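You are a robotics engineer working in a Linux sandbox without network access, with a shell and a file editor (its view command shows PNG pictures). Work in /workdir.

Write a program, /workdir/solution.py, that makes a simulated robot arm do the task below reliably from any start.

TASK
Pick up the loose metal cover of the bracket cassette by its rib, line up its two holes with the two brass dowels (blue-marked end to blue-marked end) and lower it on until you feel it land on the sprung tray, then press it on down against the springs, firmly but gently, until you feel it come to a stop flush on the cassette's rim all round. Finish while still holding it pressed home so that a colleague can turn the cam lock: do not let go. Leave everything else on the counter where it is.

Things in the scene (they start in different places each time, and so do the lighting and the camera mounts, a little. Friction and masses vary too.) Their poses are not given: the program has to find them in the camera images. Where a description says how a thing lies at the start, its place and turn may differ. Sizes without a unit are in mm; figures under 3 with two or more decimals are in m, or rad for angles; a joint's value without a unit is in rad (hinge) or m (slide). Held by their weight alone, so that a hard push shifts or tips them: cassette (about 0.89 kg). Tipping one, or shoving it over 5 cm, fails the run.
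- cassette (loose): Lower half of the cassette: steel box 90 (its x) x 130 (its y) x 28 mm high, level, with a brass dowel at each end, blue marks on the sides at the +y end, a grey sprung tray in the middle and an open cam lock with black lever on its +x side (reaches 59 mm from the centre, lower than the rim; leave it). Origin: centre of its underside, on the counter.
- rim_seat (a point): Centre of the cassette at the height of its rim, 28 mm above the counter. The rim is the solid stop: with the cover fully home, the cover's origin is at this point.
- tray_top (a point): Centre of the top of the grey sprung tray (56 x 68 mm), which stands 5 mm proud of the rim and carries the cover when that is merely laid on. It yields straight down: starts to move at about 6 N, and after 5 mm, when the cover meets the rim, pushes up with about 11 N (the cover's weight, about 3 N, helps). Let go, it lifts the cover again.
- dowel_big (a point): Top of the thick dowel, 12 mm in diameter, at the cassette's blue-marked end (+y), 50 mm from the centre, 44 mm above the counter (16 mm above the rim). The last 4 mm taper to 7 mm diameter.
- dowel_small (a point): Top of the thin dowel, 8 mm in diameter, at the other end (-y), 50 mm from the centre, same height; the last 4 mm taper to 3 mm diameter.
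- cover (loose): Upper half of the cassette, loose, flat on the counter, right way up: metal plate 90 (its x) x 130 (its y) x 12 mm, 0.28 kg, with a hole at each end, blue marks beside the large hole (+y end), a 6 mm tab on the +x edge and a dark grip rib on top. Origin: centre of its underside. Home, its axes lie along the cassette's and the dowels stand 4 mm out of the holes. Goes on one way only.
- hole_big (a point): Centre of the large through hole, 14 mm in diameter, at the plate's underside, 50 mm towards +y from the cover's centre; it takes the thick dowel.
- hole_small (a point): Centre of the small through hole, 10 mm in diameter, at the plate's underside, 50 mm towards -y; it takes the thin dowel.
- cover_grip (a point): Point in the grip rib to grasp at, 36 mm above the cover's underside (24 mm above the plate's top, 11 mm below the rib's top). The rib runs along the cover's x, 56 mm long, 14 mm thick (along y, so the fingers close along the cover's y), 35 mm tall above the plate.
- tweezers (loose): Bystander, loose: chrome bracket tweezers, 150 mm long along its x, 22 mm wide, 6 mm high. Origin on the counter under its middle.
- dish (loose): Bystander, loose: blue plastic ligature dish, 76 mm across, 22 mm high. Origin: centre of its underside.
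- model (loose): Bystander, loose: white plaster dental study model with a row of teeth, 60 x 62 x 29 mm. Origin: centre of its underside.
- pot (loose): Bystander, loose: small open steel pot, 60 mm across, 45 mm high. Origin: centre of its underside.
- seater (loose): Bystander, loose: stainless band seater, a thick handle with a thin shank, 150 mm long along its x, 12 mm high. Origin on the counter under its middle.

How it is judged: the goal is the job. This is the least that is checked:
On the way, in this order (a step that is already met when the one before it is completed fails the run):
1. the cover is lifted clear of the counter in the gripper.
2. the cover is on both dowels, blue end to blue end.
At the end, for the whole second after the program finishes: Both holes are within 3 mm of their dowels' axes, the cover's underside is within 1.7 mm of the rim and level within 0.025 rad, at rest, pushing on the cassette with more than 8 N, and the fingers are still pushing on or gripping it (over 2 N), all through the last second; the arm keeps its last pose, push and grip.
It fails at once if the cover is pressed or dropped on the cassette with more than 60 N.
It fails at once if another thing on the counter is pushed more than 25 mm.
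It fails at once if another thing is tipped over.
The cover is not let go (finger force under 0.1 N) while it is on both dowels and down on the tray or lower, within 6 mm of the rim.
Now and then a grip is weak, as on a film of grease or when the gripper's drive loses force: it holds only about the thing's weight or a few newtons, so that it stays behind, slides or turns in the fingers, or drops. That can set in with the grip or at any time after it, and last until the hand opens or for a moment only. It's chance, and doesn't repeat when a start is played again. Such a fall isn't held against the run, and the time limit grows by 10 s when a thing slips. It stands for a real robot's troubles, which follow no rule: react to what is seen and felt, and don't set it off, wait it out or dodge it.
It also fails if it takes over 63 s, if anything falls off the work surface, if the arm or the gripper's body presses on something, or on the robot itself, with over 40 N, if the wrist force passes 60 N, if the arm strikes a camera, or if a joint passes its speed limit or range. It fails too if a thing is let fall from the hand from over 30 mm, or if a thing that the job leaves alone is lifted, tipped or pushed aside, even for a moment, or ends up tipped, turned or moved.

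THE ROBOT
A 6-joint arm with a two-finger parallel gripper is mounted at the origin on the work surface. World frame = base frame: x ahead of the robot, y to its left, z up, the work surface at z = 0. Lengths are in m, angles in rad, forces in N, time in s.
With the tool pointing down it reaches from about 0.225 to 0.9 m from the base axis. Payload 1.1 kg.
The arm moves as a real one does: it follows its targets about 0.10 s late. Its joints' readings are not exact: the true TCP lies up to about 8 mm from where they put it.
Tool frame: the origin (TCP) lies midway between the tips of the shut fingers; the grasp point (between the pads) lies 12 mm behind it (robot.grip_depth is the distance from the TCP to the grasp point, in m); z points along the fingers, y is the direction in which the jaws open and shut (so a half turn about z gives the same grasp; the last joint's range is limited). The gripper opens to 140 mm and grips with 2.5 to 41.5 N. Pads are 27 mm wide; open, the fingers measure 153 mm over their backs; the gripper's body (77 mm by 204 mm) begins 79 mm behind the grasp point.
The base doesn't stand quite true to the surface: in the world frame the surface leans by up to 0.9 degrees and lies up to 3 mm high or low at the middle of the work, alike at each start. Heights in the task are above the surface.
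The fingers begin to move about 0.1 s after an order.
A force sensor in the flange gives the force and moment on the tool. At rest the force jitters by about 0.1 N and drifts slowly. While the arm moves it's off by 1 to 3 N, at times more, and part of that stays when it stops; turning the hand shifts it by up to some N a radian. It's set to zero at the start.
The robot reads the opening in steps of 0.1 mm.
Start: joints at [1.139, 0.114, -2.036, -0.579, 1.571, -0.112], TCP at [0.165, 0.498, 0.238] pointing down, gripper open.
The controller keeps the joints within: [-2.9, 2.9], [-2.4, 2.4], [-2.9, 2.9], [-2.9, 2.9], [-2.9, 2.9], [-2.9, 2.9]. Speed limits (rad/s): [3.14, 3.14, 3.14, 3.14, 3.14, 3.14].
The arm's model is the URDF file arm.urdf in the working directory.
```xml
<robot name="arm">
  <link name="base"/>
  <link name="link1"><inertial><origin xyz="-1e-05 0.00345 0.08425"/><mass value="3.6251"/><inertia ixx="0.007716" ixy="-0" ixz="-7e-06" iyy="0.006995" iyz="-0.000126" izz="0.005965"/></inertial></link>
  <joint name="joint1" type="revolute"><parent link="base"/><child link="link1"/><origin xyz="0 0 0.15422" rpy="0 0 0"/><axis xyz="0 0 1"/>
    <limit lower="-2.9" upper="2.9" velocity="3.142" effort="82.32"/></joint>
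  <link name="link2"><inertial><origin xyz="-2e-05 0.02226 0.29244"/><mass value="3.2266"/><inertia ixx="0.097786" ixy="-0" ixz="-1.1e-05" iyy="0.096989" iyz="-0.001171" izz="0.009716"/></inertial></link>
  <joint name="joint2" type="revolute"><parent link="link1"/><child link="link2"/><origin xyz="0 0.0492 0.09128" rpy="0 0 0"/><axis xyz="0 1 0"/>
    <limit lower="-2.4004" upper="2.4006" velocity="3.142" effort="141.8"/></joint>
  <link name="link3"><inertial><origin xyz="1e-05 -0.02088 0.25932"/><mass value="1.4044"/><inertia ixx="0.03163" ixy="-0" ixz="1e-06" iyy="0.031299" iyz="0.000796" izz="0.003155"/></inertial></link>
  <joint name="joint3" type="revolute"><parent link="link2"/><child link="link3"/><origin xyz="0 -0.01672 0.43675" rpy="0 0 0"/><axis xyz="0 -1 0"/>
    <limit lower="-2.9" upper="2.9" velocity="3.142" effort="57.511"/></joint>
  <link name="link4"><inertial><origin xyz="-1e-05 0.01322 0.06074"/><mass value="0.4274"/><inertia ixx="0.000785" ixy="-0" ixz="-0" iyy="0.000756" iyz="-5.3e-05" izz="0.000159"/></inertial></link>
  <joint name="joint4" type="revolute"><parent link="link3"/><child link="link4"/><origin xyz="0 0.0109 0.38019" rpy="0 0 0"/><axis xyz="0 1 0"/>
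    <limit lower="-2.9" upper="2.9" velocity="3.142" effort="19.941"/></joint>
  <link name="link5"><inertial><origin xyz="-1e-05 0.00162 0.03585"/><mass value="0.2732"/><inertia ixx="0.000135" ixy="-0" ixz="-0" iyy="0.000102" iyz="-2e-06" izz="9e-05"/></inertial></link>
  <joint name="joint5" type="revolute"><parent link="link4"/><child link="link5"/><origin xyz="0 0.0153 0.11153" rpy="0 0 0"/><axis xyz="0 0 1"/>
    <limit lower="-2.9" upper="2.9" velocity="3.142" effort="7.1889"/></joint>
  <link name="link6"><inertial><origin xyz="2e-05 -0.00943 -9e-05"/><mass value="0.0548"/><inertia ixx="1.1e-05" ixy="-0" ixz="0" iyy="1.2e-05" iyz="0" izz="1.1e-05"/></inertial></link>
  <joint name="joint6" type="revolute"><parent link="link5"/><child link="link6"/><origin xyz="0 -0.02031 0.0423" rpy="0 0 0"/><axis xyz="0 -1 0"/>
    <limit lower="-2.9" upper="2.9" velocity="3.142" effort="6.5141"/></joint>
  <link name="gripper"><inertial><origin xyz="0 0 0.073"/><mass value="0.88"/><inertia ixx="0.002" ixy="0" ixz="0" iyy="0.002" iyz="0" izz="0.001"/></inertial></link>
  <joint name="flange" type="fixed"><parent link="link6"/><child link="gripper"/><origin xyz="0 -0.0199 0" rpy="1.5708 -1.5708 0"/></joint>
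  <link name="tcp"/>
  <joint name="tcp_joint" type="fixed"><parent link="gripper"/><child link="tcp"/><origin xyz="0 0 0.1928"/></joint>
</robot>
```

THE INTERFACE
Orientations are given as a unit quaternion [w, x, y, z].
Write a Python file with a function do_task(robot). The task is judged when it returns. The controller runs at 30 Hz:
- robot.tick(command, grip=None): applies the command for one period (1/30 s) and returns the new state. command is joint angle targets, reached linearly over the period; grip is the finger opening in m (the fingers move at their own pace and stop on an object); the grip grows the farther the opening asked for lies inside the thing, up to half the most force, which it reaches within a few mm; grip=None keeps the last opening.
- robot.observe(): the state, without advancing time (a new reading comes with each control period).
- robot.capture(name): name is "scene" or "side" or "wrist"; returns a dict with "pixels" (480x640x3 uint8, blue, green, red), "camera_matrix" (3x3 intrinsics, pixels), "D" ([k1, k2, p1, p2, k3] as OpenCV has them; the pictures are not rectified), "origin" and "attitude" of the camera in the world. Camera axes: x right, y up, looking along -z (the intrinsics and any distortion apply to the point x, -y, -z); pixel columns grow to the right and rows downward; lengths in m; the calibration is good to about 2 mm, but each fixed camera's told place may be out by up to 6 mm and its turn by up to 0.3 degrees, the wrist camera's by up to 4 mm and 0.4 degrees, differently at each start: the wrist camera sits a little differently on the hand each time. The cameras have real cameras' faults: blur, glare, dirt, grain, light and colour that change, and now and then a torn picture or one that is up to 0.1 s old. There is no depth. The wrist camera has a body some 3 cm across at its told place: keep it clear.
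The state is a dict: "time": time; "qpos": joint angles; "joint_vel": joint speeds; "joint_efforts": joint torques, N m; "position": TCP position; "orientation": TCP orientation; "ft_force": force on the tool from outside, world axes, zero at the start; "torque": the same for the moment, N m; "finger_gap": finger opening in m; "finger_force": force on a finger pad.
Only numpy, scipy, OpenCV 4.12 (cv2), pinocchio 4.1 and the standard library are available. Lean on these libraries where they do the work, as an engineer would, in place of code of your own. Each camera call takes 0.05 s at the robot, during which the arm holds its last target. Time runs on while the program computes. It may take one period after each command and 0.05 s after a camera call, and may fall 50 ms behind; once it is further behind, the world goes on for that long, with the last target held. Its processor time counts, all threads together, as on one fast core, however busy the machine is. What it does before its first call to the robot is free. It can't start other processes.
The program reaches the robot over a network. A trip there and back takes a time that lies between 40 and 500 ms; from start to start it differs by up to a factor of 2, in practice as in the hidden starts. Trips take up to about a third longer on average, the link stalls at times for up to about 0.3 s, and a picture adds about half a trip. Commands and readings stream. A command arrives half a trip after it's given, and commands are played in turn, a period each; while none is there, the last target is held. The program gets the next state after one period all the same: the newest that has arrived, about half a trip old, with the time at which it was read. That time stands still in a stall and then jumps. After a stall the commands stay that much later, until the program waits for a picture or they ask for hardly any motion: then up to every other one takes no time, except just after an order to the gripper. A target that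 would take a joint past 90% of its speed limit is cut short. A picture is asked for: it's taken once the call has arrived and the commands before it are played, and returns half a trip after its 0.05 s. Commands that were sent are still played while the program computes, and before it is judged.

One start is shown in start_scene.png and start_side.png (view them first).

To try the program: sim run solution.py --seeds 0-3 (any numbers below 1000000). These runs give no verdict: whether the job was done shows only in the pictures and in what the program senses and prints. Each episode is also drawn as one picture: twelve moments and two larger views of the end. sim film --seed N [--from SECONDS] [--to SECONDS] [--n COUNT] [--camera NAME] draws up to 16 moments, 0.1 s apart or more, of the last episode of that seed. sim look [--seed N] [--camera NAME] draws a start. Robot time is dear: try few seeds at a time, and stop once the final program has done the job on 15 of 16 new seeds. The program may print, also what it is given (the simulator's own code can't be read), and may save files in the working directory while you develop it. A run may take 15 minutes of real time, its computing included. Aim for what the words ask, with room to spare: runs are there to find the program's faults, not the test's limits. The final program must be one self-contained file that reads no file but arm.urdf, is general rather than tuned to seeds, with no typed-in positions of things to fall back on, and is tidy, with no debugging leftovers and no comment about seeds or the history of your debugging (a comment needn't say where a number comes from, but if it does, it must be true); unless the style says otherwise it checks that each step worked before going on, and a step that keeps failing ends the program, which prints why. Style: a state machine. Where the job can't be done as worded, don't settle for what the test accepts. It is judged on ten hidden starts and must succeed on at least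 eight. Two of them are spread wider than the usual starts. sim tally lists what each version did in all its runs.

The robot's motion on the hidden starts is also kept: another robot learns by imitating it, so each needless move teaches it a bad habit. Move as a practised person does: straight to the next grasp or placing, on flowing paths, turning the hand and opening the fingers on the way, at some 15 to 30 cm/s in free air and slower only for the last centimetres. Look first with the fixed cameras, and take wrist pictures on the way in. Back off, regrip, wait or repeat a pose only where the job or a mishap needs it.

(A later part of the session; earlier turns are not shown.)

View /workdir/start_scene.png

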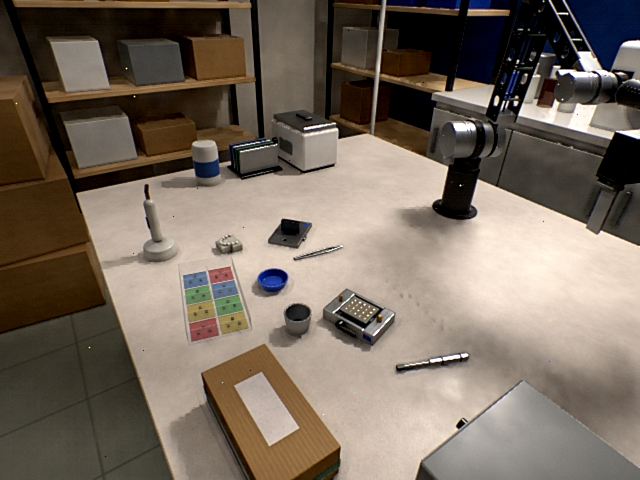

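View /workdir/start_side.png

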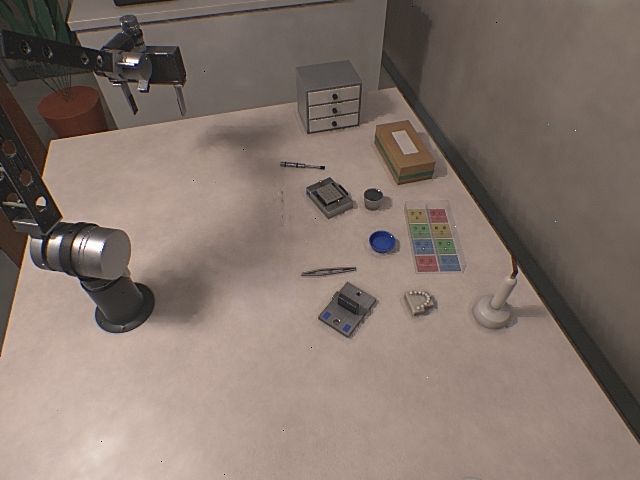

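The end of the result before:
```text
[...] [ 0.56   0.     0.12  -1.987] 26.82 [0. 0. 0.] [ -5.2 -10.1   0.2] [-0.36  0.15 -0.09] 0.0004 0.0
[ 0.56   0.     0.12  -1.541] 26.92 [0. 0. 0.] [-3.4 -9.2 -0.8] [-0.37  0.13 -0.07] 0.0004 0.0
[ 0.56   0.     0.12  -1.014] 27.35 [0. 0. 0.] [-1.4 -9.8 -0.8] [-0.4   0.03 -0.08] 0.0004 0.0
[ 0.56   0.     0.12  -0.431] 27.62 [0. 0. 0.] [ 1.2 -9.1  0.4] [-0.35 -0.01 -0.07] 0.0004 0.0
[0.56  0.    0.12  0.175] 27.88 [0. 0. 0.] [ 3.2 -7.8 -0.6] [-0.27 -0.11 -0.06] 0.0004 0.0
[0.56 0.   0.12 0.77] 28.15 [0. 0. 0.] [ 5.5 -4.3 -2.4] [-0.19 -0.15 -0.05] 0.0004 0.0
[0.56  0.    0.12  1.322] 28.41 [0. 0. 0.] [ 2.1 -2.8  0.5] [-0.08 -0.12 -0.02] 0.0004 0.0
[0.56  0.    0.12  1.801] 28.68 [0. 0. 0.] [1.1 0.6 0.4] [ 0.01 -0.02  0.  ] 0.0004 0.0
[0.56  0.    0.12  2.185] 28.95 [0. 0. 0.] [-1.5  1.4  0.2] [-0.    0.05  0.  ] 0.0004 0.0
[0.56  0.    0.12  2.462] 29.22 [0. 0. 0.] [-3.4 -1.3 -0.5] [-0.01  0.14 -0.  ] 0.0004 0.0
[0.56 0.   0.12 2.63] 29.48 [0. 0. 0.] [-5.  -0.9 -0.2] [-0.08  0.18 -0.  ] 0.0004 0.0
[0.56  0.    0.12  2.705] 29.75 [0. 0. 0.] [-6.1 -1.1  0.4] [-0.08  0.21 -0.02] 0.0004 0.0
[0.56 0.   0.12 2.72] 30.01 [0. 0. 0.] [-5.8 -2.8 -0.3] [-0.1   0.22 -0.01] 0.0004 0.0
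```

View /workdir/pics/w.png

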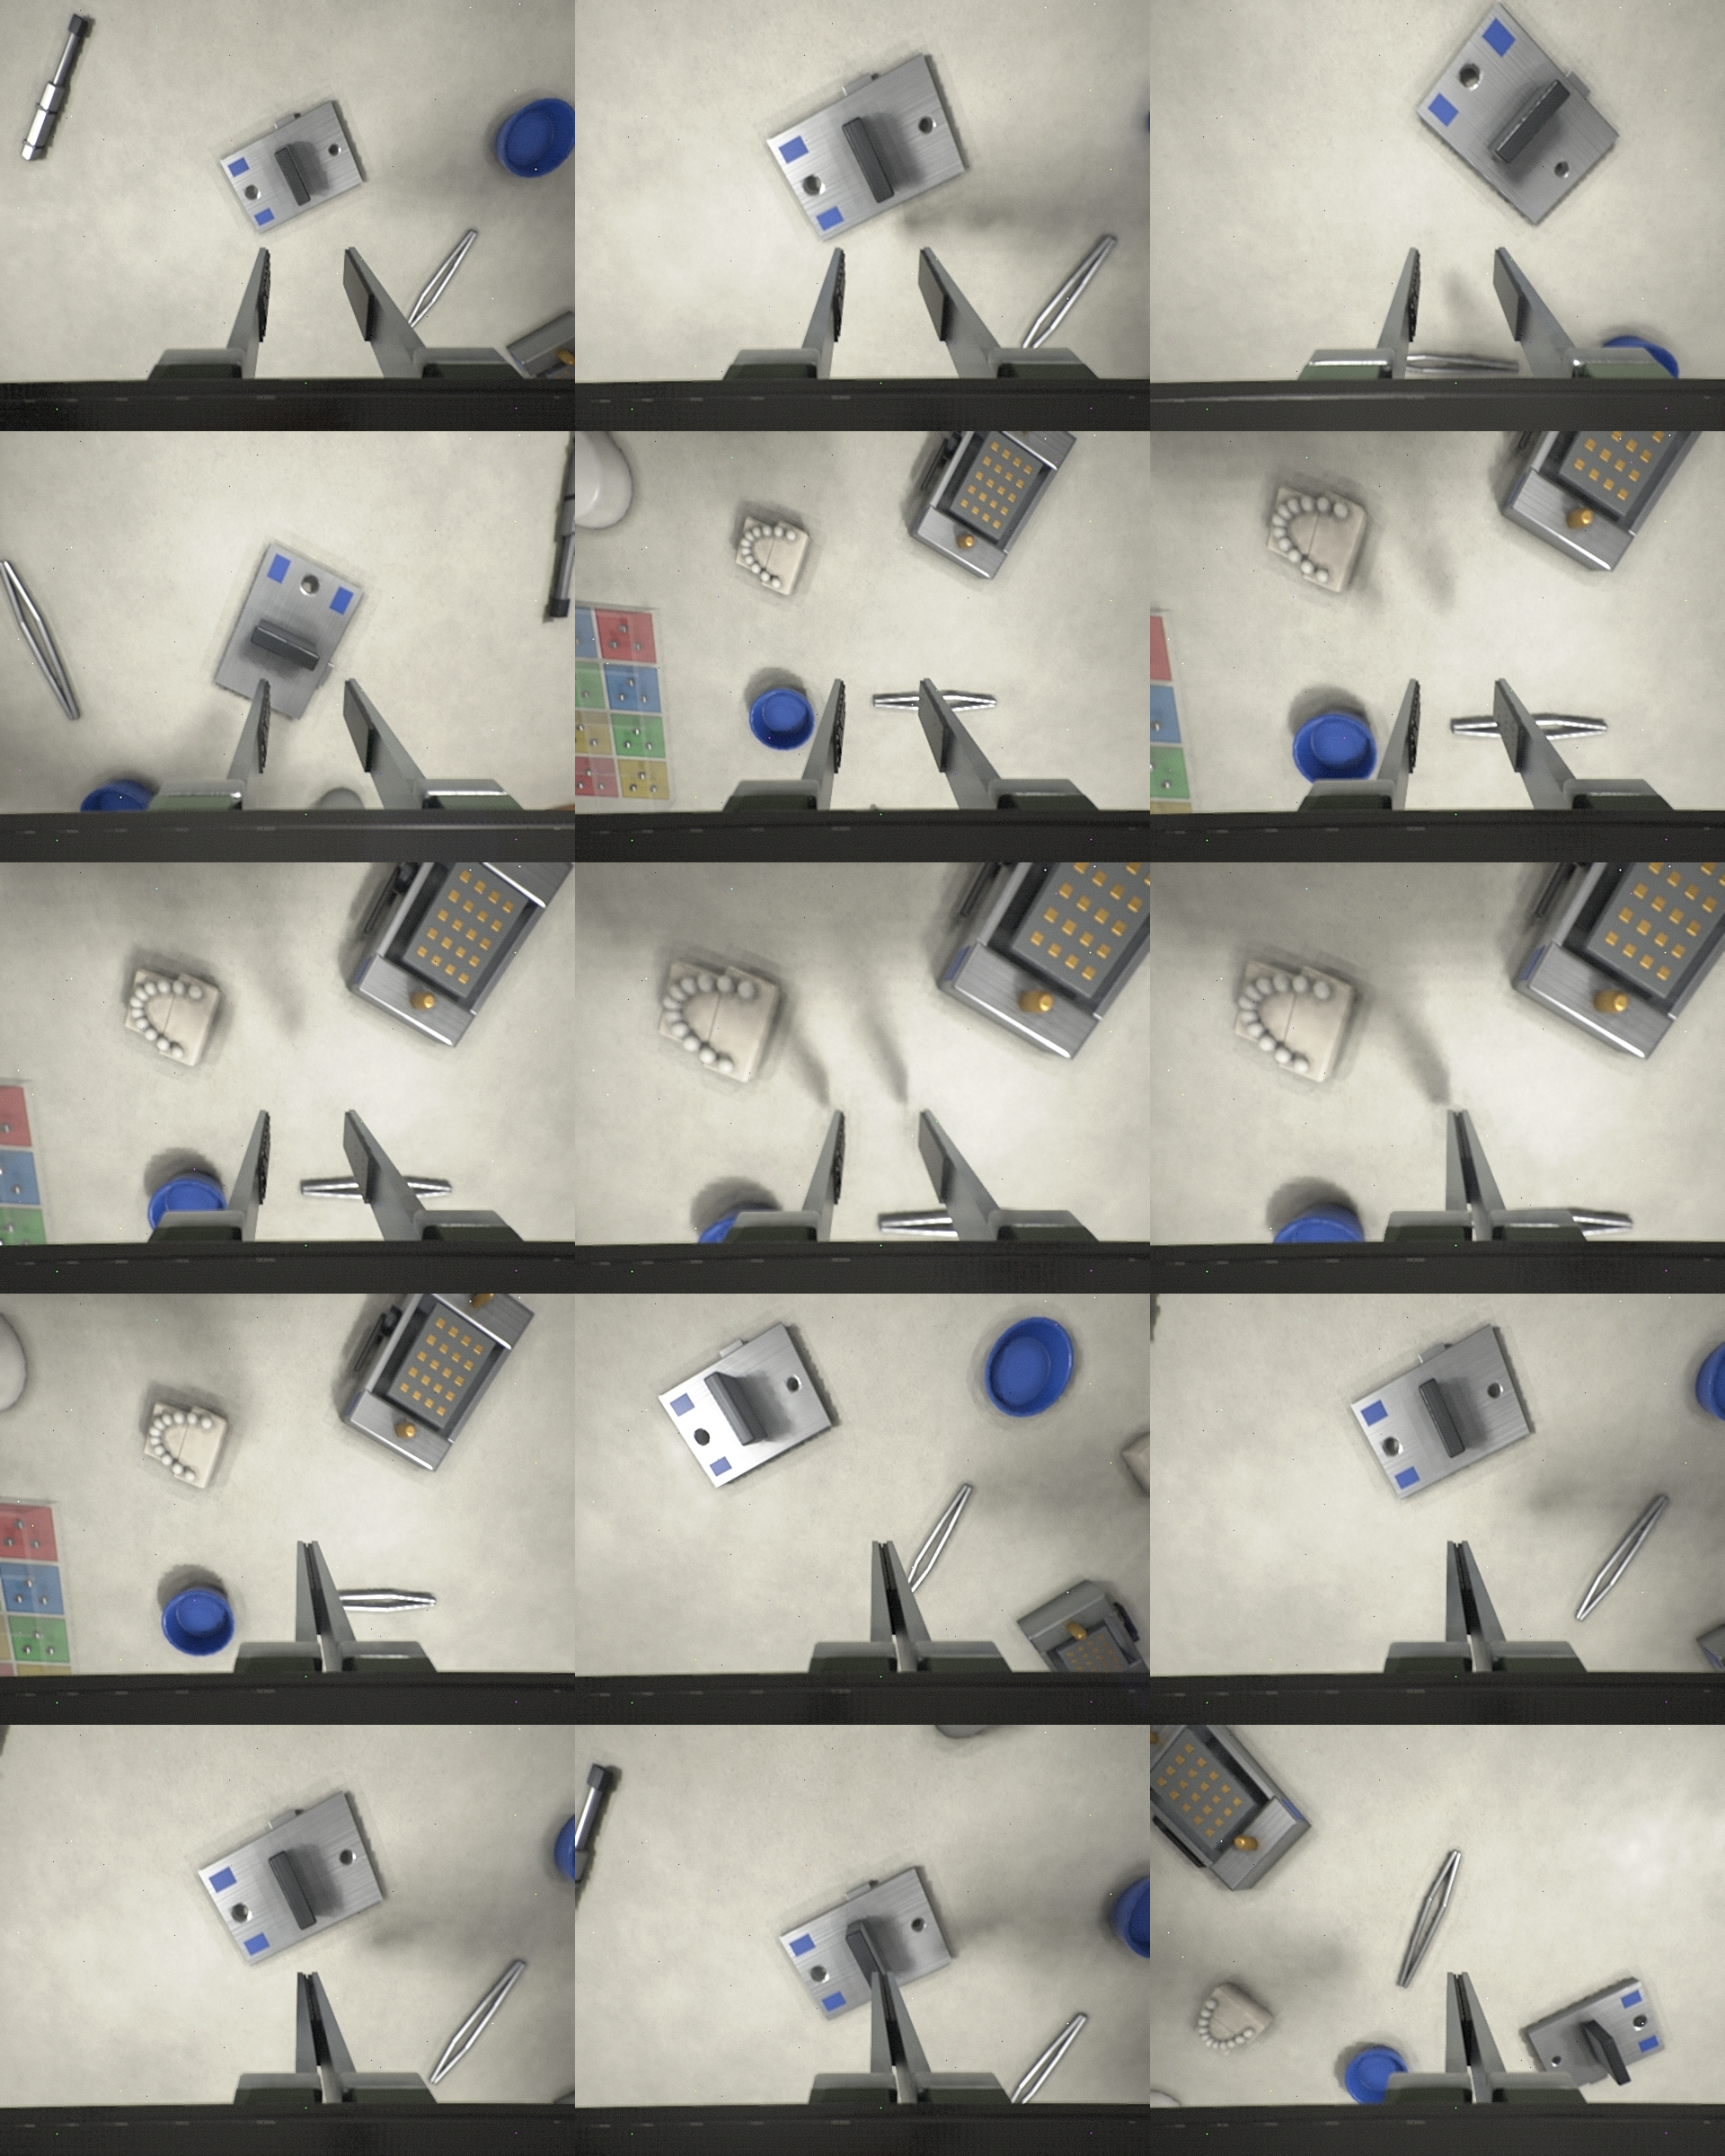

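```bash
cd /workdir; cat > dev/rect.py <<'E'
import pickle,cv2,numpy as np
from scipy.spatial.transform import Rotation as Ro
def R(q): return Ro.from_quat(q,scalar_first=True).as_matrix()
log,pics=pickle.load(open('data/probe1.pkl','rb'))
def pnp(c,obj,img):
    ok,r,t=cv2.solvePnP(np.array(obj,float),np.array(img,float),c['camera_matrix'],c['D'],flags=cv2.SOLVEPNP_IPPE);return r,t
def rect(c,r,t,z):
    X,Y=np.meshgrid(np.arange(-70,70,1/6),np.arange(80,-80,-1/6));P=np.stack([X,Y,X*0+z],-1).reshape(-1,3)
    uv=cv2.projectPoints(P,r,t,c['camera_matrix'],c['D'])[0].reshape(*X.shape,2).astype('f4')
    im=cv2.remap(c['pixels'],uv[...,0],uv[...,1],cv2.INTER_CUBIC)
    for k in range(0,160,10):
        for j in range(0,140,10): cv2.circle(im,(j*6,k*6),1,(0,0,255),-1)
    return im
k=640/575
c=pics[1];r,t=pnp(c,[[45,65,12],[45,-65,12],[-45,-65,12],[-45,65,12]],(np.array([[767,141],[925,54],[966,169],[823,238]])-[575,0])*k)
a=rect(c,r,t,12)
c=pics[9]
b=cv2.resize(c['pixels'][0:240,360:600],None,fx=4,fy=4,interpolation=cv2.INTER_CUBIC)
cv2.imwrite('pics/w.png',np.hstack([a,b]))
cv2.imwrite('pics/w2.png',np.hstack([cv2.resize(pics[i]['pixels'][0:240,x:x+280],None,fx=3.3,fy=3.3,interpolation=cv2.INTER_CUBIC) for i,x in((6,360),(14,0))]))
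E
python dev/rect.py
```

View /workdir/pics/w.png

View /workdir/pics/w2.png

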